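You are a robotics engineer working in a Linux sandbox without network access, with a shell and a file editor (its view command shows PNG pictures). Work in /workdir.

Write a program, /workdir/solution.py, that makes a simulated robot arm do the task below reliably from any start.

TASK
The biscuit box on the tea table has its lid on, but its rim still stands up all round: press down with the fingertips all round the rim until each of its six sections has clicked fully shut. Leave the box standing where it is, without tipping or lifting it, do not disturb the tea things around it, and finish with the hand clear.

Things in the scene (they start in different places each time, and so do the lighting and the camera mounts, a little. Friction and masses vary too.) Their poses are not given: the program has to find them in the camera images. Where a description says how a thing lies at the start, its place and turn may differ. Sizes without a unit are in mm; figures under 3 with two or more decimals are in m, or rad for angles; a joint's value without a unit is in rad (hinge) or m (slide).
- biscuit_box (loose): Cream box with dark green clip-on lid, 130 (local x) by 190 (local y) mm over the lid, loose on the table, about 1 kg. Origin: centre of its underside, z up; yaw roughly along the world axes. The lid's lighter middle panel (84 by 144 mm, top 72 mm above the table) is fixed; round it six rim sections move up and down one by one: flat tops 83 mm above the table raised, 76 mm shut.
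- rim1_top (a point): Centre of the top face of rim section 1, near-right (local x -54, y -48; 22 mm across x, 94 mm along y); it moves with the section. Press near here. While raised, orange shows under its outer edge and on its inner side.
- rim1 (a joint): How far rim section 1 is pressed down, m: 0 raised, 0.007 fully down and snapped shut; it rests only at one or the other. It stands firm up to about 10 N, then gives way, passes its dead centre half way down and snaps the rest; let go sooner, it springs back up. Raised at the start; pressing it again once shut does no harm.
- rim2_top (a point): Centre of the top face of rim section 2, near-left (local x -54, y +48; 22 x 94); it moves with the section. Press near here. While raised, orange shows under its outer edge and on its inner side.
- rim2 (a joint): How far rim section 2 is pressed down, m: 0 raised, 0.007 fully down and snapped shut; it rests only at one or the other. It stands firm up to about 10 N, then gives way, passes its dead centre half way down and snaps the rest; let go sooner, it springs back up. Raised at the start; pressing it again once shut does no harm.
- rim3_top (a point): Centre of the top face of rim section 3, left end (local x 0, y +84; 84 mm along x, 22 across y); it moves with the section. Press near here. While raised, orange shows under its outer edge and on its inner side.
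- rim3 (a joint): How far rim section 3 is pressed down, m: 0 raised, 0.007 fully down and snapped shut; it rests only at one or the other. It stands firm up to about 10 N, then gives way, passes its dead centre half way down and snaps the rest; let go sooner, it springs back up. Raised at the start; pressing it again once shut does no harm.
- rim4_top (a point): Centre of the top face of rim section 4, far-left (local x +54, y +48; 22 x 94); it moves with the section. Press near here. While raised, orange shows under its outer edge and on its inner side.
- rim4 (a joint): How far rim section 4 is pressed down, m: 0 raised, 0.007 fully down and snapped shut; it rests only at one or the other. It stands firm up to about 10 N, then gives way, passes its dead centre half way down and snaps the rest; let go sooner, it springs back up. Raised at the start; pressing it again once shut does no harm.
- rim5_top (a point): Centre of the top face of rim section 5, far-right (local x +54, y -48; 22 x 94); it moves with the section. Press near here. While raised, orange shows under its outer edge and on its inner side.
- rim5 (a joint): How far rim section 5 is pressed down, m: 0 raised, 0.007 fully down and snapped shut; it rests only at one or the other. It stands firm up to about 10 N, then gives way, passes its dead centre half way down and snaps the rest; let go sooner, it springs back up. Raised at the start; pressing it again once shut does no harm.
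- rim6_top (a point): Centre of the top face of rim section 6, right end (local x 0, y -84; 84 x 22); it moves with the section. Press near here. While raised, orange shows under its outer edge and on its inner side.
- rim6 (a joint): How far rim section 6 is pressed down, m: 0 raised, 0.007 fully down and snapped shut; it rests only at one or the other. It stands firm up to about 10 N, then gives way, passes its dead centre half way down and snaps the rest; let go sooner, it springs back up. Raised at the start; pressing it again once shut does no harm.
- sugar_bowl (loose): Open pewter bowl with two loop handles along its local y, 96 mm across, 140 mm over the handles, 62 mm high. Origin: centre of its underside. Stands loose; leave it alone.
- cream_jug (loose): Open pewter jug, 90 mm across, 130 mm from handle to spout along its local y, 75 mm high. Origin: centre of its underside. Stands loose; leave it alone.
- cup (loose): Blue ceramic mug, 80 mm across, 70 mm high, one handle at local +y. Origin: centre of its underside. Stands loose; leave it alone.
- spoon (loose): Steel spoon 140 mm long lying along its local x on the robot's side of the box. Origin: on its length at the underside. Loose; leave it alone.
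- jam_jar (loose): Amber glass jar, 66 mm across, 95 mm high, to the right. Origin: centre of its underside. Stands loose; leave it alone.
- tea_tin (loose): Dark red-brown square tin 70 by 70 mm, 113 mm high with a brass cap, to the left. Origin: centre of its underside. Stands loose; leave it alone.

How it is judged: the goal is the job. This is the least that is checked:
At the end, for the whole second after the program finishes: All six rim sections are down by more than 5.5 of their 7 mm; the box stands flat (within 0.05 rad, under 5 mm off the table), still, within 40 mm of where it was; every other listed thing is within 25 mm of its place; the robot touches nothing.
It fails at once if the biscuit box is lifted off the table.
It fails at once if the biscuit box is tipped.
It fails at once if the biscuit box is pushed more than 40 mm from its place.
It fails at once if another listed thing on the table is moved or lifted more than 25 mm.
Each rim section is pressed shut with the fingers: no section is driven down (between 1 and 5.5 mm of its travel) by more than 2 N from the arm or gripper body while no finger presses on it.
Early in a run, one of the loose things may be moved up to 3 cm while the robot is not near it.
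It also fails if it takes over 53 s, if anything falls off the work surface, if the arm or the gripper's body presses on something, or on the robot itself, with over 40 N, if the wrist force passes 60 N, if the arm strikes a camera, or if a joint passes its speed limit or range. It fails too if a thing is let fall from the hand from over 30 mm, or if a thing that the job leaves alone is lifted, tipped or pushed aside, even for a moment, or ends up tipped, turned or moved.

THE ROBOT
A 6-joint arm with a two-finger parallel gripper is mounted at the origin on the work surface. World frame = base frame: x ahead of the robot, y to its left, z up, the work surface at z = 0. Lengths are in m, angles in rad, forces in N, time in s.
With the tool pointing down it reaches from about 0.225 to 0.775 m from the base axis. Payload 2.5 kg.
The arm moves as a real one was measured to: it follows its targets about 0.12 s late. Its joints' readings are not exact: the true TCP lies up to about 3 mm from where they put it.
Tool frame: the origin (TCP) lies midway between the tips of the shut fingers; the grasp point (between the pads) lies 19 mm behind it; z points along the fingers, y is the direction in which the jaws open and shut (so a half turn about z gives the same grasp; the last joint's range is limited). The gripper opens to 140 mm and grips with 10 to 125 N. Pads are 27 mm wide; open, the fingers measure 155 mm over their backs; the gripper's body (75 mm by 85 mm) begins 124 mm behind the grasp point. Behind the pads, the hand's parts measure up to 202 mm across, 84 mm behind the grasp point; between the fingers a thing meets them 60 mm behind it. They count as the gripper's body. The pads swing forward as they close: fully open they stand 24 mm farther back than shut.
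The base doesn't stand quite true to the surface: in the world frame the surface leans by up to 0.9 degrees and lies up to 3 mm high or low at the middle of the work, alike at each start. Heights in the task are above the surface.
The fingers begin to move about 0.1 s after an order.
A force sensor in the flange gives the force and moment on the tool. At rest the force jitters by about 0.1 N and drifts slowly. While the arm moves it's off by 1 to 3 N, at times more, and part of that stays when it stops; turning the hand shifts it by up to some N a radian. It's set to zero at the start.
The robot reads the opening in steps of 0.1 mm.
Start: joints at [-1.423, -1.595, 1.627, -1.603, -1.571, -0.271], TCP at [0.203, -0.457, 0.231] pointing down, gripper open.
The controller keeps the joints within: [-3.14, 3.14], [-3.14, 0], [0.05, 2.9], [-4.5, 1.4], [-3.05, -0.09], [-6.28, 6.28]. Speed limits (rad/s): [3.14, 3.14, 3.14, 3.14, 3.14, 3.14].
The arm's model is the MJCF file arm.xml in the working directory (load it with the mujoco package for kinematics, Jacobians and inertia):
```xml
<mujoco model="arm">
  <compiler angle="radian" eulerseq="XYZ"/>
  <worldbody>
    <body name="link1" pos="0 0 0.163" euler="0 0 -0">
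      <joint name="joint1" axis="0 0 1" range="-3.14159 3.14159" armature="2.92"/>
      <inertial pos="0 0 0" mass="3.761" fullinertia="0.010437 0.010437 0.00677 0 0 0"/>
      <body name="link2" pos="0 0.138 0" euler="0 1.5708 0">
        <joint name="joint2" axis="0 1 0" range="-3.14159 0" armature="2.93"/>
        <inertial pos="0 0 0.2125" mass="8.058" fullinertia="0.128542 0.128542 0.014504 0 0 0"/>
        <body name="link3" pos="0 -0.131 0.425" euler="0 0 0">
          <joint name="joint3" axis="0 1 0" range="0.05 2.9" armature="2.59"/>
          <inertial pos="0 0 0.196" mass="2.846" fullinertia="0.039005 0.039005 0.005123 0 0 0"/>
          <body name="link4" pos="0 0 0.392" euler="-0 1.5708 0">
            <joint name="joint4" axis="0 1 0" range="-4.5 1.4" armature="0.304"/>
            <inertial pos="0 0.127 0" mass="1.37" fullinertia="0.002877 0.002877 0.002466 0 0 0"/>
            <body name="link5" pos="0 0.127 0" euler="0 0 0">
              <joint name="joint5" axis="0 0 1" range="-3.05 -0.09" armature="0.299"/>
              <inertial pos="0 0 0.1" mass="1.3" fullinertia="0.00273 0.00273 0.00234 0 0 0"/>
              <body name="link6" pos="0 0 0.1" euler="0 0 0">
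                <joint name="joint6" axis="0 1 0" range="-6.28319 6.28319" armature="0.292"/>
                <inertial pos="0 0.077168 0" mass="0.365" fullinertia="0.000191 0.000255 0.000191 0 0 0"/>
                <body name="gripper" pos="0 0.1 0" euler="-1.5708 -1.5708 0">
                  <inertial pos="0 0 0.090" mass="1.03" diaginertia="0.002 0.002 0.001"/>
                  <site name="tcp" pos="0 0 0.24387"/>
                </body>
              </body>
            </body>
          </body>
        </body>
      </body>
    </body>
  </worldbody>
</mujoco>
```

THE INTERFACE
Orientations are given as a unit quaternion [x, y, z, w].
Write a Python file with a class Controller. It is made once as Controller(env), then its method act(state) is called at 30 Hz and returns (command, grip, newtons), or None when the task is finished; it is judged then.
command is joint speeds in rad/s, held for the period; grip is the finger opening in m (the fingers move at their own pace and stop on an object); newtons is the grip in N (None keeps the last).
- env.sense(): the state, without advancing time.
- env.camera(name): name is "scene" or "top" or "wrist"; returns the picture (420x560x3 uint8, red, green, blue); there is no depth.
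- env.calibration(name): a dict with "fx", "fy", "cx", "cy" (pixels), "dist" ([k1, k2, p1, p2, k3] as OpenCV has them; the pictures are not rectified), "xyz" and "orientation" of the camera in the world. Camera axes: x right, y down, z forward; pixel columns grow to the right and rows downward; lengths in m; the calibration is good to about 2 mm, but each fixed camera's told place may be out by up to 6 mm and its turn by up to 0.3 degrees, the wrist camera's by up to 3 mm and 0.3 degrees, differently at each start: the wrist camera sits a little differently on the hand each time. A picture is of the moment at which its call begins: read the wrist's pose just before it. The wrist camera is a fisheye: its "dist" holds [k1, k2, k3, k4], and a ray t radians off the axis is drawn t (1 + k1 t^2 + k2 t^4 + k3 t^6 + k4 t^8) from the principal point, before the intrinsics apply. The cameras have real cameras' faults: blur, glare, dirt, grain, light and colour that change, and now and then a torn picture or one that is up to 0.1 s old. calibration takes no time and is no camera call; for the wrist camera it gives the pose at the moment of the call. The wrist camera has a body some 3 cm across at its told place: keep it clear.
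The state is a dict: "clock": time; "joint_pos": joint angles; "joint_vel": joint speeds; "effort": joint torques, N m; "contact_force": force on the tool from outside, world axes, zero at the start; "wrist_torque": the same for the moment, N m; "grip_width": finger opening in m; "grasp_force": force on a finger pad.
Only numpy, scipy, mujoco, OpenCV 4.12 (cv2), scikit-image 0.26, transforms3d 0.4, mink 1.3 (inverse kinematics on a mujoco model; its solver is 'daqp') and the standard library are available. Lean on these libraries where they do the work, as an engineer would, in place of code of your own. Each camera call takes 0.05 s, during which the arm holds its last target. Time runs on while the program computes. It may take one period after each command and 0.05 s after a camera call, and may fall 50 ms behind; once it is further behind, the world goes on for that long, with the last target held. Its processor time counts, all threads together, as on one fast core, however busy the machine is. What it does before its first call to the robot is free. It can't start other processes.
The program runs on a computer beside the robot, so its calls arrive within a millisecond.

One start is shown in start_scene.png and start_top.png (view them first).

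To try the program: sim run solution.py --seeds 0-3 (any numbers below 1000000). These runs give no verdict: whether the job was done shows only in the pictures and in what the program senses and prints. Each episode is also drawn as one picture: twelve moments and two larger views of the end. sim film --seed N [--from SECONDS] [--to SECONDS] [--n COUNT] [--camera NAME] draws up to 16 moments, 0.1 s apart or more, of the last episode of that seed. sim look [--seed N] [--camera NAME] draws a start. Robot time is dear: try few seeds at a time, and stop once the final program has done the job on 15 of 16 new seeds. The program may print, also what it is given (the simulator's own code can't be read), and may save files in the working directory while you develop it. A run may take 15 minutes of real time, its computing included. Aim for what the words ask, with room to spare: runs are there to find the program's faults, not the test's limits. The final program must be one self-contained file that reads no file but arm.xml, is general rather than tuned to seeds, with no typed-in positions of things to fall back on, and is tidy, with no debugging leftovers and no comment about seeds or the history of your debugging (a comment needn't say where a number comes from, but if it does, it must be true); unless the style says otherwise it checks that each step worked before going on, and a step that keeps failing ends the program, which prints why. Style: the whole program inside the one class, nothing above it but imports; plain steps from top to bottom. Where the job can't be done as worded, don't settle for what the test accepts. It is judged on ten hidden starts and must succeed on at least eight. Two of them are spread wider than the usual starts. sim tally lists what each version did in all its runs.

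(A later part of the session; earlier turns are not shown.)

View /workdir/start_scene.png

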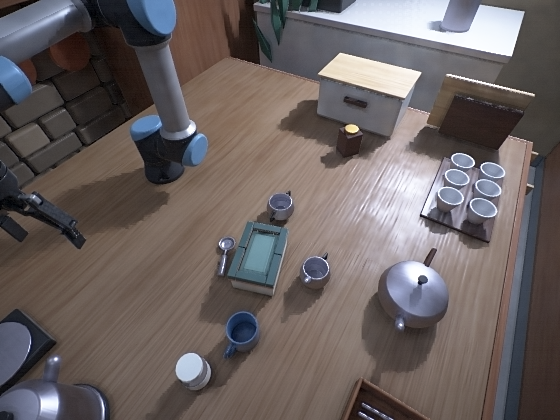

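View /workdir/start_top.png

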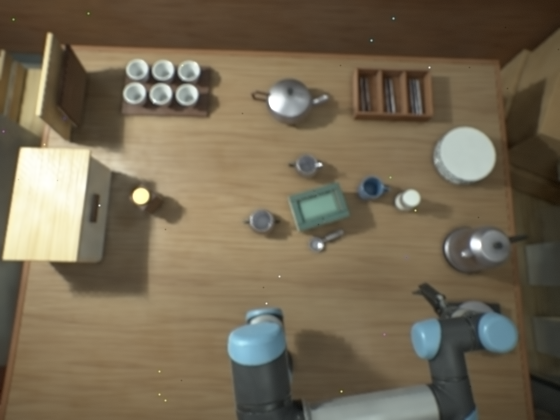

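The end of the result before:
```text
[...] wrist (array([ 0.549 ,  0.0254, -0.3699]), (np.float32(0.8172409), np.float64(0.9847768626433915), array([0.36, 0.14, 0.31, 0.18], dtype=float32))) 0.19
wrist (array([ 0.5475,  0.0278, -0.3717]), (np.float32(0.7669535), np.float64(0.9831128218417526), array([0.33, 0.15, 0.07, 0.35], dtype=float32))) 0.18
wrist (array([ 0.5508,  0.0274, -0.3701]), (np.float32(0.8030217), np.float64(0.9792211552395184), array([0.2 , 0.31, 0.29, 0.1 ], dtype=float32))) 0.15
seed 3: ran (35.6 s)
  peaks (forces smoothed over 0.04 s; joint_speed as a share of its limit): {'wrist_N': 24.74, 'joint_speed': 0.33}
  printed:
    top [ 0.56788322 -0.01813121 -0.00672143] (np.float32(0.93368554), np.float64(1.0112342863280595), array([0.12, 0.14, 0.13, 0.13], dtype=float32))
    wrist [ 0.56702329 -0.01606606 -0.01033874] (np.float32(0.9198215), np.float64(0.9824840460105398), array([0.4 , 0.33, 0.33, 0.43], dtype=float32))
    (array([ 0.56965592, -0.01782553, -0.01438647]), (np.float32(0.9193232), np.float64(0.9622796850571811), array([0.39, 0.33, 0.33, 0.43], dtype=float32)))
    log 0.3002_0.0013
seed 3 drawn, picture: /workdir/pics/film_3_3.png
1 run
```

```bash
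cd /workdir; python -c "import matplotlib" ; cat > show.py <<'E'
import pickle,sys,numpy as np
r,L=pickle.load(open(sys.argv[1],'rb'))
for l in L[(L[:,0]>float(sys.argv[2]))&(L[:,0]<float(sys.argv[3]))]: print('%.2f z %.2f cmd %.2f dxy %.2f %.2f F %.1f %.1f %.1f w %.4f'%(l[0],l[3]*1e3,l[6]*1e3,*(1e3*(l[1:3]-l[4:6])),*l[7:10],l[13]))
E
python show.py data/r_0.3002_0.0013.pkl 6 20 | awk '$3<87'
```

View /workdir/pics/film_3_3.png

```text
6.17 z 86.87 cmd 86.27 dxy -0.00 -0.02 F -2.8 -1.7 0.3 w 0.0000
6.20 z 86.74 cmd 86.13 dxy 0.02 -0.04 F -2.7 -2.0 0.4 w 0.0000
6.23 z 86.57 cmd 86.00 dxy -0.01 -0.00 F -3.0 -2.0 0.3 w 0.0000
6.27 z 86.46 cmd 85.87 dxy -0.00 -0.04 F -2.8 -1.8 0.3 w 0.0000
6.30 z 86.32 cmd 85.73 dxy 0.00 -0.03 F -2.7 -2.2 0.4 w 0.0000
6.33 z 86.19 cmd 85.60 dxy -0.01 -0.04 F -2.8 -2.0 0.2 w 0.0000
6.37 z 86.04 cmd 85.47 dxy -0.01 -0.03 F -2.8 -2.0 0.2 w 0.0000
6.40 z 85.91 cmd 85.33 dxy -0.03 -0.03 F -2.7 -1.9 0.2 w 0.0000
6.43 z 85.80 cmd 85.20 dxy 0.02 -0.02 F -2.8 -2.0 0.3 w 0.0000
6.47 z 85.65 cmd 85.07 dxy 0.01 -0.03 F -2.8 -1.9 0.4 w 0.0000
6.50 z 85.53 cmd 84.93 dxy 0.01 -0.01 F -2.8 -1.8 0.3 w 0.0000
6.53 z 85.37 cmd 84.80 dxy -0.02 -0.03 F -3.0 -1.9 0.6 w 0.0000
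6.57 z 85.26 cmd 84.67 dxy -0.01 0.01 F -2.9 -1.7 0.6 w 0.0000
6.60 z 85.09 cmd 84.53 dxy -0.02 0.01 F -2.9 -1.8 0.7 w 0.0000
6.63 z 85.00 cmd 84.40 dxy 0.01 -0.03 F -2.6 -1.6 0.5 w 0.0000
6.67 z 84.86 cmd 84.27 dxy 0.01 -0.01 F -2.7 -1.9 0.7 w 0.0000
6.70 z 84.73 cmd 84.13 dxy 0.01 -0.03 F -2.9 -1.8 0.6 w 0.0000
6.73 z 84.57 cmd 84.00 dxy -0.00 -0.00 F -2.7 -1.8 0.5 w 0.0000
6.77 z 84.43 cmd 83.87 dxy -0.01 -0.01 F -2.7 -1.8 0.4 w 0.0000
6.80 z 84.26 cmd 83.73 dxy -0.03 -0.01 F -3.0 -2.2 0.4 w 0.0000
6.83 z 84.20 cmd 83.60 dxy 0.00 -0.00 F -3.2 -1.9 0.4 w 0.0000
6.87 z 84.03 cmd 83.47 dxy -0.01 -0.01 F -3.0 -1.9 0.2 w 0.0000
6.90 z 83.95 cmd 83.33 dxy 0.02 -0.02 F -3.0 -2.1 0.1 w 0.0000
6.93 z 83.77 cmd 83.20 dxy -0.03 -0.03 F -2.9 -1.9 0.4 w 0.0000
6.97 z 83.63 cmd 83.07 dxy -0.03 0.00 F -3.0 -1.9 0.3 w 0.0000
7.00 z 83.52 cmd 82.93 dxy 0.01 -0.01 F -2.9 -2.2 0.4 w 0.0000
7.03 z 83.36 cmd 82.80 dxy 0.00 -0.01 F -3.1 -2.2 0.2 w 0.0000
7.07 z 83.24 cmd 82.67 dxy -0.01 -0.04 F -3.1 -2.3 0.5 w 0.0000
7.10 z 83.15 cmd 82.53 dxy 0.00 -0.05 F -3.1 -2.1 0.3 w 0.0000
7.13 z 82.98 cmd 82.40 dxy 0.01 -0.04 F -2.9 -2.3 0.0 w 0.0000
7.17 z 82.85 cmd 82.27 dxy -0.01 -0.00 F -3.0 -2.3 0.2 w 0.0000
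7.20 z 82.71 cmd 82.13 dxy -0.01 -0.03 F -2.9 -2.1 0.3 w 0.0000
7.23 z 82.57 cmd 82.00 dxy -0.01 -0.02 F -2.7 -2.4 0.2 w 0.0000
7.27 z 82.45 cmd 81.87 dxy 0.00 -0.01 F -2.8 -2.2 0.2 w 0.0000
7.30 z 82.30 cmd 81.73 dxy -0.04 -0.03 F -2.9 -2.1 0.1 w 0.0000
7.33 z 82.17 cmd 81.60 dxy -0.01 -0.04 F -3.2 -2.3 0.2 w 0.0000
7.37 z 82.06 cmd 81.47 dxy 0.00 -0.02 F -2.9 -2.1 0.2 w 0.0000
7.40 z 81.95 cmd 81.33 dxy 0.01 -0.03 F -3.0 -2.2 -0.0 w 0.0000
7.43 z 81.77 cmd 81.20 dxy -0.01 0.00 F -2.9 -2.0 -0.0 w 0.0000
7.47 z 81.65 cmd 81.07 dxy 0.01 -0.03 F -3.0 -2.1 0.0 w 0.0000
7.50 z 81.52 cmd 80.93 dxy 0.00 -0.06 F -2.9 -2.2 0.1 w 0.0000
7.53 z 81.38 cmd 80.80 dxy 0.00 -0.02 F -2.8 -2.2 -0.0 w 0.0000
7.57 z 81.26 cmd 80.67 dxy -0.01 -0.03 F -2.8 -2.2 -0.1 w 0.0000
7.60 z 81.10 cmd 80.53 dxy -0.03 0.01 F -2.9 -2.3 0.2 w 0.0000
7.63 z 80.98 cmd 80.40 dxy -0.02 -0.01 F -2.6 -2.2 -0.0 w 0.0000
7.67 z 80.86 cmd 80.27 dxy -0.02 -0.05 F -2.9 -2.1 0.3 w 0.0000
7.70 z 80.72 cmd 80.13 dxy 0.00 -0.01 F -2.9 -2.2 0.2 w 0.0000
7.73 z 80.58 cmd 80.00 dxy -0.00 -0.03 F -2.9 -2.1 2.3 w 0.0000
7.77 z 80.55 cmd 79.87 dxy 0.04 -0.05 F -4.3 -1.5 4.3 w -0.0000
7.80 z 80.54 cmd 79.73 dxy 0.08 -0.06 F -5.1 -1.4 5.9 w -0.0000
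7.83 z 80.49 cmd 79.60 dxy 0.08 -0.04 F -5.7 -1.0 7.6 w -0.0000
7.87 z 80.46 cmd 79.47 dxy 0.09 -0.05 F -6.1 -1.0 9.2 w -0.0000
7.90 z 80.44 cmd 79.33 dxy 0.15 -0.06 F -6.3 -0.7 10.3 w -0.0000
7.93 z 80.38 cmd 79.20 dxy 0.20 -0.07 F -6.1 -0.8 10.6 w 0.0000
7.97 z 80.31 cmd 79.07 dxy 0.21 -0.05 F -6.0 -0.7 10.0 w -0.0000
8.00 z 80.19 cmd 78.93 dxy 0.22 -0.08 F -6.0 -0.7 9.3 w 0.0000
8.03 z 80.04 cmd 78.80 dxy 0.21 -0.07 F -5.6 -1.1 8.7 w 0.0000
8.07 z 79.85 cmd 78.67 dxy 0.19 -0.05 F -5.3 -1.0 8.0 w 0.0000
8.10 z 79.72 cmd 78.53 dxy 0.21 -0.06 F -5.0 -1.2 7.2 w 0.0000
8.13 z 79.52 cmd 78.40 dxy 0.18 -0.05 F -5.0 -1.5 6.7 w 0.0000
8.17 z 79.39 cmd 78.27 dxy 0.21 -0.05 F -4.7 -1.4 5.9 w 0.0000
8.20 z 79.19 cmd 78.13 dxy 0.20 -0.07 F -4.5 -1.5 5.4 w 0.0000
8.23 z 79.02 cmd 78.00 dxy 0.19 -0.06 F -4.2 -1.5 5.0 w 0.0000
8.27 z 78.84 cmd 77.87 dxy 0.18 -0.05 F -4.0 -1.6 4.6 w 0.0000
8.30 z 78.70 cmd 77.73 dxy 0.18 -0.06 F -3.9 -1.6 4.4 w 0.0000
8.33 z 78.54 cmd 77.60 dxy 0.16 -0.05 F -3.5 -1.8 3.7 w 0.0000
8.37 z 78.36 cmd 77.47 dxy 0.16 -0.06 F -3.6 -2.0 3.5 w 0.0000
8.40 z 78.24 cmd 77.33 dxy 0.18 -0.07 F -3.3 -2.1 3.1 w 0.0000
8.43 z 78.06 cmd 77.20 dxy 0.15 -0.05 F -3.1 -2.0 2.7 w 0.0000
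8.47 z 77.89 cmd 77.07 dxy 0.14 -0.03 F -3.1 -2.0 2.3 w 0.0000
8.50 z 77.74 cmd 76.93 dxy 0.13 -0.02 F -3.1 -2.1 1.7 w 0.0000
8.53 z 77.59 cmd 76.80 dxy 0.13 -0.08 F -2.8 -2.0 1.4 w 0.0000
8.57 z 77.43 cmd 76.67 dxy 0.12 -0.06 F -2.6 -2.0 0.9 w 0.0000
8.60 z 77.28 cmd 76.53 dxy 0.12 -0.07 F -2.5 -1.9 0.6 w 0.0000
8.63 z 77.12 cmd 76.40 dxy 0.11 -0.05 F -2.6 -1.8 -0.0 w 0.0000
8.67 z 76.90 cmd 76.27 dxy 0.05 -0.01 F -2.9 -2.0 0.1 w 0.0000
8.70 z 76.77 cmd 76.13 dxy 0.02 -0.03 F -3.0 -2.0 -0.0 w 0.0000
8.73 z 76.63 cmd 76.00 dxy 0.02 -0.01 F -3.0 -1.9 -0.0 w 0.0000
8.77 z 76.45 cmd 75.87 dxy 0.00 -0.01 F -2.9 -1.9 0.0 w 0.0000
8.80 z 76.32 cmd 75.73 dxy 0.01 -0.01 F -3.0 -1.8 0.1 w 0.0000
8.83 z 76.20 cmd 75.60 dxy 0.00 -0.05 F -3.1 -2.0 0.3 w 0.0000
8.87 z 76.06 cmd 75.47 dxy 0.01 -0.02 F -3.0 -2.0 -0.2 w 0.0000
8.90 z 75.92 cmd 75.33 dxy -0.01 -0.04 F -3.0 -1.9 -0.1 w 0.0000
8.93 z 75.76 cmd 75.20 dxy -0.01 -0.04 F -2.9 -1.9 0.1 w 0.0000
8.97 z 75.66 cmd 75.07 dxy 0.00 -0.05 F -2.7 -2.0 -0.1 w 0.0000
9.00 z 75.53 cmd 74.93 dxy -0.01 -0.04 F -2.6 -2.0 -0.1 w 0.0000
9.03 z 75.38 cmd 74.80 dxy 0.00 -0.01 F -2.8 -1.7 -0.2 w 0.0000
9.07 z 75.25 cmd 74.67 dxy -0.00 -0.04 F -2.8 -1.7 -0.0 w 0.0000
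9.10 z 75.13 cmd 74.53 dxy -0.01 -0.02 F -2.7 -1.8 0.1 w 0.0000
9.13 z 74.97 cmd 74.40 dxy -0.02 -0.01 F -2.8 -2.0 -0.1 w 0.0000
9.17 z 74.86 cmd 74.27 dxy -0.01 -0.05 F -2.9 -2.0 0.2 w 0.0000
9.20 z 74.71 cmd 74.13 dxy -0.01 -0.00 F -3.0 -2.1 -0.1 w 0.0000
9.23 z 74.62 cmd 74.00 dxy 0.02 -0.03 F -3.0 -2.1 0.0 w 0.0000
9.27 z 74.43 cmd 73.87 dxy -0.00 -0.01 F -3.2 -2.0 0.2 w 0.0000
9.30 z 74.33 cmd 73.73 dxy -0.00 -0.03 F -3.1 -1.9 0.4 w 0.0000
9.33 z 74.20 cmd 73.60 dxy 0.01 -0.03 F -3.1 -2.1 0.2 w 0.0000
9.37 z 74.06 cmd 73.47 dxy -0.01 -0.03 F -3.3 -2.0 0.1 w 0.0000
9.40 z 73.92 cmd 73.33 dxy 0.00 -0.02 F -3.1 -2.1 0.1 w 0.0000
9.43 z 73.75 cmd 73.20 dxy -0.03 -0.02 F -3.2 -1.9 0.1 w 0.0000
9.47 z 73.65 cmd 73.07 dxy -0.02 -0.00 F -3.2 -2.1 0.2 w 0.0000
9.50 z 73.53 cmd 72.93 dxy -0.01 -0.04 F -3.1 -2.2 1.1 w 0.0000
9.53 z 73.46 cmd 72.80 dxy 0.03 -0.04 F -4.3 -1.4 4.0 w -0.0000
9.57 z 73.41 cmd 72.67 dxy 0.05 -0.02 F -5.0 -1.3 5.8 w -0.0000
9.60 z 73.37 cmd 72.53 dxy 0.06 -0.04 F -5.9 -1.0 7.5 w -0.0000
9.63 z 73.36 cmd 72.40 dxy 0.07 -0.06 F -6.6 -0.6 9.1 w -0.0000
9.67 z 73.34 cmd 72.27 dxy 0.14 -0.05 F -6.2 -0.6 10.0 w -0.0000
9.70 z 73.33 cmd 72.13 dxy 0.22 -0.10 F -6.8 -0.6 11.3 w 0.0000
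9.73 z 73.29 cmd 72.00 dxy 0.26 -0.07 F -6.7 -0.4 12.8 w 0.0000
9.77 z 73.26 cmd 71.87 dxy 0.32 -0.11 F -6.9 -0.2 14.3 w 0.0000
9.80 z 73.26 cmd 71.73 dxy 0.37 -0.13 F -7.3 -0.1 15.4 w 0.0000
9.83 z 73.21 cmd 71.73 dxy 0.42 -0.13 F -7.7 0.0 16.7 w 0.0000
9.87 z 73.18 cmd 71.73 dxy 0.46 -0.13 F -8.1 0.3 18.1 w 0.0000
9.90 z 73.19 cmd 71.73 dxy 0.56 -0.17 F -8.1 0.3 19.1 w 0.0000
9.93 z 73.17 cmd 71.73 dxy 0.56 -0.19 F -8.3 0.1 19.4 w 0.0000
9.97 z 73.16 cmd 71.73 dxy 0.57 -0.17 F -8.2 0.2 19.3 w 0.0000
10.00 z 73.15 cmd 71.73 dxy 0.57 -0.18 F -8.4 0.4 19.4 w 0.0000
10.03 z 73.16 cmd 71.88 dxy 0.60 -0.20 F -8.3 0.5 19.4 w 0.0000
10.07 z 73.13 cmd 72.74 dxy 0.60 -0.18 F -8.2 0.5 19.5 w 0.0000
10.10 z 73.19 cmd 74.66 dxy 0.61 -0.18 F -7.7 0.4 18.6 w 0.0000
10.13 z 73.22 cmd 77.67 dxy 0.50 -0.14 F -6.7 -0.4 14.1 w 0.0000
10.17 z 73.48 cmd 81.53 dxy 0.43 -0.11 F -1.4 -2.2 1.3 w 0.0000
10.20 z 74.06 cmd 85.87 dxy 0.07 -0.01 F -3.3 -2.2 -1.3 w 0.0000
10.23 z 75.58 cmd 90.20 dxy -0.15 0.05 F -3.0 -2.8 -1.7 w 0.0000
10.27 z 78.04 cmd 94.07 dxy -0.21 0.07 F -2.6 -2.6 -1.5 w 0.0000
10.30 z 81.31 cmd 97.07 dxy -0.20 0.07 F -3.3 -2.5 -1.0 w 0.0000
10.33 z 85.01 cmd 99.00 dxy -0.12 0.03 F -3.2 -2.6 -0.8 w 0.0000
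12.40 z 86.82 cmd 85.93 dxy 0.02 -0.03 F -2.8 -2.3 0.4 w 0.0000
12.43 z 86.60 cmd 85.73 dxy 0.00 -0.04 F -2.9 -2.1 0.1 w 0.0000
12.47 z 86.39 cmd 85.53 dxy -0.02 -0.02 F -3.0 -2.3 0.1 w 0.0000
12.50 z 86.20 cmd 85.33 dxy 0.01 -0.04 F -2.9 -2.1 0.2 w 0.0000
12.53 z 86.03 cmd 85.13 dxy 0.00 -0.02 F -3.1 -1.9 0.1 w 0.0000
12.57 z 85.79 cmd 84.93 dxy -0.03 -0.03 F -2.8 -1.9 0.1 w 0.0000
12.60 z 85.59 cmd 84.73 dxy -0.00 -0.02 F -2.9 -1.9 0.2 w 0.0000
12.63 z 85.41 cmd 84.53 dxy 0.00 0.01 F -2.8 -2.0 -0.0 w 0.0000
12.67 z 85.20 cmd 84.33 dxy -0.01 -0.01 F -3.0 -2.0 0.0 w 0.0000
12.70 z 84.99 cmd 84.13 dxy -0.00 -0.03 F -3.1 -2.1 -0.0 w 0.0000
12.73 z 84.80 cmd 83.93 dxy -0.01 -0.02 F -3.0 -2.2 -0.0 w 0.0000
12.77 z 84.62 cmd 83.73 dxy 0.01 -0.01 F -3.0 -2.2 0.3 w 0.0000
12.80 z 84.40 cmd 83.53 dxy -0.00 -0.04 F -3.0 -2.1 0.1 w 0.0000
12.83 z 84.21 cmd 83.33 dxy -0.00 -0.00 F -3.1 -2.2 0.2 w 0.0000
12.87 z 83.97 cmd 83.13 dxy -0.01 -0.02 F -3.1 -2.0 0.2 w 0.0000
12.90 z 83.82 cmd 82.93 dxy 0.00 -0.03 F -3.0 -1.8 -0.0 w 0.0000
12.93 z 83.60 cmd 82.73 dxy -0.01 -0.02 F -2.8 -1.8 -0.1 w 0.0000
12.97 z 83.42 cmd 82.53 dxy 0.00 -0.04 F -2.9 -2.1 -0.2 w 0.0000
13.00 z 83.20 cmd 82.33 dxy -0.01 -0.01 F -2.9 -2.0 -0.1 w 0.0000
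13.03 z 83.01 cmd 82.13 dxy 0.01 -0.05 F -2.9 -2.0 -0.0 w 0.0000
13.07 z 82.81 cmd 81.93 dxy -0.01 -0.02 F -3.0 -1.7 -0.2 w 0.0000
13.10 z 82.60 cmd 81.73 dxy -0.01 -0.02 F -3.0 -2.0 0.0 w 0.0000
13.13 z 82.38 cmd 81.53 dxy -0.02 -0.03 F -3.0 -2.2 0.2 w 0.0000
13.17 z 82.22 cmd 81.33 dxy 0.01 -0.02 F -3.1 -2.0 0.2 w 0.0000
13.20 z 81.98 cmd 81.13 dxy -0.03 -0.01 F -3.0 -2.0 0.2 w 0.0000
13.23 z 81.83 cmd 80.93 dxy 0.00 -0.04 F -3.0 -2.2 -0.0 w 0.0000
13.27 z 81.58 cmd 80.73 dxy -0.00 -0.02 F -3.1 -2.1 -0.2 w 0.0000
13.30 z 81.40 cmd 80.53 dxy -0.00 -0.03 F -3.0 -2.1 0.1 w 0.0000
13.33 z 81.22 cmd 80.33 dxy -0.00 -0.02 F -3.2 -2.0 0.0 w 0.0000
13.37 z 81.02 cmd 80.13 dxy 0.01 -0.04 F -2.9 -2.0 -0.0 w 0.0000
13.40 z 80.79 cmd 79.93 dxy -0.01 -0.03 F -2.8 -2.1 0.1 w 0.0000
13.43 z 80.64 cmd 79.73 dxy 0.02 -0.02 F -3.8 -1.6 4.7 w -0.0000
13.47 z 80.59 cmd 79.53 dxy 0.08 -0.03 F -5.7 -0.9 8.3 w -0.0000
13.50 z 80.52 cmd 79.33 dxy 0.09 -0.08 F -7.0 -0.5 10.8 w -0.0000
13.53 z 80.46 cmd 79.13 dxy 0.12 -0.06 F -7.2 -0.5 10.3 w -0.0000
13.57 z 80.30 cmd 78.93 dxy 0.11 -0.05 F -7.1 -0.5 9.4 w -0.0000
13.60 z 80.08 cmd 78.73 dxy 0.10 -0.02 F -6.5 -0.8 8.2 w -0.0000
13.63 z 79.87 cmd 78.53 dxy 0.09 -0.08 F -6.0 -0.7 7.6 w -0.0000
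13.67 z 79.60 cmd 78.33 dxy 0.06 -0.02 F -5.6 -0.9 6.9 w -0.0000
13.70 z 79.38 cmd 78.13 dxy 0.07 -0.03 F -5.3 -1.1 6.2 w -0.0000
13.73 z 79.16 cmd 77.93 dxy 0.08 -0.02 F -5.3 -1.4 5.5 w -0.0000
13.77 z 78.91 cmd 77.73 dxy 0.05 -0.03 F -5.3 -1.6 5.0 w -0.0000
13.80 z 78.68 cmd 77.53 dxy 0.04 -0.03 F -5.0 -1.5 4.4 w 0.0000
13.83 z 78.43 cmd 77.33 dxy 0.03 -0.01 F -4.2 -1.5 3.8 w 0.0000
13.87 z 78.21 cmd 77.13 dxy 0.03 -0.03 F -4.2 -1.6 3.0 w 0.0000
13.90 z 77.97 cmd 76.93 dxy 0.02 -0.05 F -4.1 -1.7 2.5 w -0.0000
13.93 z 77.76 cmd 76.73 dxy 0.05 -0.03 F -3.8 -1.7 2.0 w -0.0000
13.97 z 77.54 cmd 76.53 dxy 0.03 -0.04 F -3.5 -1.9 1.4 w -0.0000
14.00 z 77.28 cmd 76.33 dxy -0.01 -0.02 F -3.4 -1.8 1.1 w -0.0000
14.03 z 77.08 cmd 76.13 dxy -0.01 -0.03 F -3.4 -1.9 0.5 w -0.0000
14.07 z 76.85 cmd 75.93 dxy 0.01 -0.02 F -3.2 -1.8 0.2 w -0.0000
14.10 z 76.63 cmd 75.73 dxy -0.01 -0.00 F -3.2 -1.8 0.2 w -0.0000
14.13 z 76.41 cmd 75.53 dxy 0.01 -0.03 F -3.1 -1.9 0.0 w -0.0000
14.17 z 76.20 cmd 75.33 dxy 0.00 -0.02 F -3.1 -1.8 0.1 w -0.0000
14.20 z 76.01 cmd 75.13 dxy 0.00 -0.02 F -2.9 -1.8 -0.1 w -0.0000
14.23 z 75.79 cmd 74.93 dxy -0.03 -0.02 F -2.8 -1.9 0.0 w -0.0000
14.27 z 75.60 cmd 74.73 dxy 0.00 -0.02 F -3.2 -1.8 0.0 w -0.0000
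14.30 z 75.42 cmd 74.53 dxy -0.00 -0.04 F -2.8 -2.0 0.1 w -0.0000
14.33 z 75.21 cmd 74.33 dxy 0.01 -0.01 F -2.9 -1.8 0.3 w -0.0000
14.37 z 75.01 cmd 74.13 dxy -0.01 -0.01 F -2.7 -2.1 0.1 w -0.0000
14.40 z 74.82 cmd 73.93 dxy 0.01 -0.02 F -2.8 -2.3 -0.0 w -0.0000
14.43 z 74.59 cmd 73.73 dxy -0.01 -0.01 F -2.6 -2.0 0.2 w -0.0000
14.47 z 74.43 cmd 73.53 dxy 0.00 -0.02 F -2.9 -2.1 0.2 w -0.0000
14.50 z 74.20 cmd 73.33 dxy -0.00 0.01 F -2.9 -2.0 -0.0 w -0.0000
14.53 z 74.01 cmd 73.13 dxy -0.01 -0.01 F -3.1 -1.9 0.1 w -0.0000
14.57 z 73.78 cmd 72.93 dxy -0.01 -0.02 F -3.0 -2.1 -0.0 w -0.0000
14.60 z 73.61 cmd 72.73 dxy -0.01 -0.02 F -3.6 -2.0 1.2 w 0.0000
14.63 z 73.53 cmd 72.53 dxy 0.05 -0.06 F -5.7 -1.0 6.8 w -0.0000
14.67 z 73.47 cmd 72.33 dxy 0.08 -0.05 F -6.9 -0.4 9.8 w -0.0000
14.70 z 73.44 cmd 72.13 dxy 0.11 -0.07 F -8.3 -0.0 12.9 w -0.0000
14.73 z 73.39 cmd 71.93 dxy 0.19 -0.09 F -8.2 -0.3 14.6 w 0.0000
14.77 z 73.35 cmd 71.93 dxy 0.30 -0.15 F -9.0 -0.4 16.8 w 0.0000
14.80 z 73.29 cmd 71.93 dxy 0.35 -0.22 F -9.2 -0.4 19.2 w 0.0000
14.83 z 73.28 cmd 71.93 dxy 0.45 -0.25 F -9.8 -0.4 20.7 w 0.0000
14.87 z 73.26 cmd 71.93 dxy 0.48 -0.25 F -9.8 -0.4 21.2 w 0.0000
14.90 z 73.28 cmd 71.93 dxy 0.54 -0.28 F -10.0 -0.4 21.4 w 0.0000
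14.93 z 73.28 cmd 71.93 dxy 0.56 -0.30 F -9.9 -0.3 21.7 w 0.0000
14.97 z 73.24 cmd 72.08 dxy 0.53 -0.29 F -10.0 -0.2 21.7 w 0.0000
15.00 z 73.27 cmd 72.93 dxy 0.56 -0.29 F -9.9 -0.2 21.6 w 0.0000
15.03 z 73.26 cmd 74.84 dxy 0.56 -0.30 F -9.6 -0.4 20.5 w 0.0000
15.07 z 73.32 cmd 77.82 dxy 0.46 -0.24 F -7.8 -1.2 15.0 w 0.0000
15.10 z 73.60 cmd 81.66 dxy 0.39 -0.20 F -2.2 -3.3 0.9 w 0.0000
15.13 z 74.23 cmd 85.97 dxy 0.07 -0.09 F -3.1 -1.8 -1.3 w 0.0000
15.17 z 75.74 cmd 90.27 dxy -0.17 0.05 F -2.7 -1.7 -1.0 w 0.0000
15.20 z 78.23 cmd 94.11 dxy -0.24 0.06 F -3.0 -2.2 -1.1 w 0.0000
15.23 z 81.49 cmd 97.09 dxy -0.20 0.04 F -3.6 -2.5 -1.4 w 0.0000
15.27 z 85.13 cmd 99.00 dxy -0.13 0.01 F -3.2 -2.3 -1.0 w 0.0000
17.37 z 86.79 cmd 85.60 dxy 0.01 -0.02 F -3.0 -2.0 0.3 w 0.0000
17.40 z 86.47 cmd 85.33 dxy -0.01 -0.01 F -3.2 -1.9 0.0 w 0.0000
17.43 z 86.26 cmd 85.07 dxy 0.01 -0.01 F -3.1 -2.0 0.2 w 0.0000
17.47 z 85.99 cmd 84.80 dxy 0.03 -0.02 F -3.0 -2.0 0.1 w 0.0000
17.50 z 85.70 cmd 84.53 dxy 0.01 -0.04 F -2.9 -2.0 0.1 w 0.0000
17.53 z 85.43 cmd 84.27 dxy 0.02 -0.02 F -2.9 -2.1 -0.1 w 0.0000
17.57 z 85.15 cmd 84.00 dxy 0.01 -0.02 F -2.8 -1.9 0.0 w 0.0000
17.60 z 84.89 cmd 83.73 dxy 0.01 -0.03 F -2.7 -1.9 0.2 w 0.0000
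17.63 z 84.63 cmd 83.47 dxy -0.01 -0.03 F -2.6 -2.3 0.2 w 0.0000
17.67 z 84.34 cmd 83.20 dxy -0.01 -0.04 F -2.6 -2.3 0.1 w 0.0000
17.70 z 84.09 cmd 82.93 dxy -0.00 -0.02 F -2.5 -1.8 0.2 w 0.0000
17.73 z 83.81 cmd 82.67 dxy -0.02 -0.02 F -2.7 -1.9 0.1 w 0.0000
17.77 z 83.56 cmd 82.40 dxy 0.01 -0.02 F -2.5 -1.8 0.2 w 0.0000
17.80 z 83.29 cmd 82.13 dxy -0.01 -0.03 F -2.8 -1.9 0.4 w 0.0000
17.83 z 82.99 cmd 81.87 dxy -0.01 -0.02 F -2.8 -1.9 0.3 w 0.0000
17.87 z 82.76 cmd 81.60 dxy -0.01 -0.03 F -2.9 -1.8 0.1 w 0.0000
17.90 z 82.48 cmd 81.33 dxy -0.01 -0.04 F -2.9 -2.1 0.1 w 0.0000
17.93 z 82.22 cmd 81.07 dxy 0.01 -0.03 F -2.6 -1.9 0.2 w 0.0000
17.97 z 81.97 cmd 80.80 dxy 0.01 -0.02 F -2.7 -2.2 0.4 w 0.0000
18.00 z 81.70 cmd 80.53 dxy 0.01 -0.04 F -2.6 -2.0 0.2 w 0.0000
18.03 z 81.42 cmd 80.27 dxy -0.00 -0.02 F -2.9 -2.3 0.3 w 0.0000
18.07 z 81.17 cmd 80.00 dxy -0.00 -0.04 F -2.9 -2.5 0.3 w 0.0000
18.10 z 80.88 cmd 79.73 dxy -0.02 0.00 F -3.1 -2.1 0.2 w 0.0000
18.13 z 80.61 cmd 79.47 dxy -0.02 -0.03 F -2.7 -2.5 0.4 w 0.0000
18.17 z 80.34 cmd 79.20 dxy -0.02 -0.02 F -2.5 -2.4 0.3 w 0.0000
18.20 z 80.10 cmd 78.93 dxy 0.00 -0.01 F -2.9 -2.4 2.4 w 0.0000
18.23 z 79.98 cmd 78.67 dxy 0.07 -0.05 F -5.9 -1.7 9.3 w -0.0000
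18.27 z 79.93 cmd 78.40 dxy 0.13 -0.04 F -7.1 -1.5 11.1 w -0.0000
18.30 z 79.73 cmd 78.13 dxy 0.09 -0.04 F -6.7 -1.4 9.9 w -0.0000
18.33 z 79.49 cmd 77.87 dxy 0.11 -0.04 F -6.3 -1.5 9.1 w -0.0000
18.37 z 79.20 cmd 77.60 dxy 0.08 -0.04 F -5.9 -1.8 7.8 w -0.0000
18.40 z 78.91 cmd 77.33 dxy 0.09 -0.05 F -5.6 -2.0 6.6 w -0.0000
18.43 z 78.60 cmd 77.07 dxy 0.10 -0.04 F -5.1 -2.1 5.8 w -0.0000
18.47 z 78.24 cmd 76.80 dxy 0.04 -0.05 F -4.9 -2.1 4.6 w 0.0000
18.50 z 77.99 cmd 76.53 dxy 0.07 -0.05 F -4.3 -2.2 3.9 w 0.0000
18.53 z 77.65 cmd 76.27 dxy 0.02 -0.06 F -3.9 -2.2 3.1 w 0.0000
18.57 z 77.35 cmd 76.00 dxy 0.04 -0.06 F -3.6 -2.1 2.6 w 0.0000
18.60 z 77.01 cmd 75.73 dxy 0.01 -0.04 F -3.5 -2.0 1.7 w 0.0000
18.63 z 76.74 cmd 75.47 dxy 0.02 -0.05 F -3.1 -2.2 1.0 w -0.0000
18.67 z 76.44 cmd 75.20 dxy 0.01 -0.08 F -3.0 -1.8 0.3 w -0.0000
18.70 z 76.16 cmd 74.93 dxy 0.03 -0.03 F -3.1 -1.6 -0.1 w -0.0000
18.73 z 75.85 cmd 74.67 dxy 0.00 -0.03 F -2.7 -1.8 0.1 w -0.0000
18.77 z 75.56 cmd 74.40 dxy -0.01 -0.01 F -3.0 -1.8 0.2 w -0.0000
18.80 z 75.30 cmd 74.13 dxy 0.01 -0.02 F -2.8 -1.8 0.1 w -0.0000
18.83 z 75.01 cmd 73.87 dxy -0.01 -0.05 F -2.4 -2.0 0.1 w -0.0000
18.87 z 74.73 cmd 73.60 dxy -0.02 -0.02 F -2.9 -1.9 0.3 w -0.0000
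18.90 z 74.49 cmd 73.33 dxy -0.00 -0.01 F -2.7 -2.1 0.3 w -0.0000
18.93 z 74.23 cmd 73.07 dxy 0.01 -0.03 F -2.8 -2.2 0.2 w -0.0000
18.97 z 73.99 cmd 72.80 dxy 0.02 -0.03 F -2.8 -1.8 0.3 w -0.0000
19.00 z 73.71 cmd 72.53 dxy 0.01 -0.05 F -2.8 -2.1 0.1 w -0.0000
19.03 z 73.44 cmd 72.27 dxy 0.01 -0.02 F -2.9 -2.2 0.5 w -0.0000
19.07 z 73.14 cmd 72.00 dxy 0.00 -0.03 F -2.7 -2.1 0.0 w -0.0000
19.10 z 72.91 cmd 71.73 dxy 0.03 -0.02 F -4.3 -1.8 6.7 w 0.0000
19.13 z 72.85 cmd 71.47 dxy 0.08 -0.05 F -7.2 -1.1 11.1 w -0.0000
19.17 z 72.79 cmd 71.20 dxy 0.13 -0.06 F -8.8 -1.2 15.1 w -0.0000
19.20 z 72.76 cmd 71.20 dxy 0.24 -0.05 F -8.5 -0.8 17.1 w 0.0000
19.23 z 72.68 cmd 71.20 dxy 0.34 -0.01 F -9.8 -0.5 20.6 w 0.0000
19.27 z 72.67 cmd 71.20 dxy 0.50 -0.04 F -10.3 -0.3 22.9 w 0.0000
19.30 z 72.65 cmd 71.20 dxy 0.57 -0.04 F -10.2 -0.2 23.5 w 0.0000
19.33 z 72.62 cmd 71.20 dxy 0.62 -0.01 F -10.3 -0.3 23.8 w 0.0000
19.37 z 72.59 cmd 71.20 dxy 0.62 -0.03 F -10.4 -0.2 23.9 w 0.0000
19.40 z 72.60 cmd 71.35 dxy 0.65 -0.04 F -10.3 -0.4 23.8 w 0.0000
19.43 z 72.62 cmd 72.22 dxy 0.68 -0.04 F -10.3 -0.4 24.1 w 0.0000
19.47 z 72.64 cmd 74.18 dxy 0.65 -0.04 F -10.0 -0.2 23.0 w 0.0000
19.50 z 72.71 cmd 77.24 dxy 0.58 -0.03 F -8.1 -0.9 17.2 w 0.0000
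19.53 z 72.99 cmd 81.18 dxy 0.48 0.02 F -2.2 -1.7 2.1 w 0.0000
19.57 z 73.58 cmd 85.60 dxy 0.11 0.02 F -2.8 -1.9 -1.3 w 0.0000
19.60 z 75.11 cmd 90.02 dxy -0.18 0.02 F -3.0 -2.3 -1.7 w 0.0000
19.63 z 77.65 cmd 93.96 dxy -0.26 0.05 F -2.5 -2.1 -1.4 w 0.0000
19.67 z 81.01 cmd 97.02 dxy -0.21 0.03 F -2.7 -1.7 -1.1 w 0.0000
19.70 z 84.73 cmd 98.98 dxy -0.12 0.01 F -2.3 -1.8 -0.7 w 0.0000
Traceback (most recent call last):
  File "<string>", line 1, in <module>
    import matplotlib
ModuleNotFoundError: No module named 'matplotlib'
```

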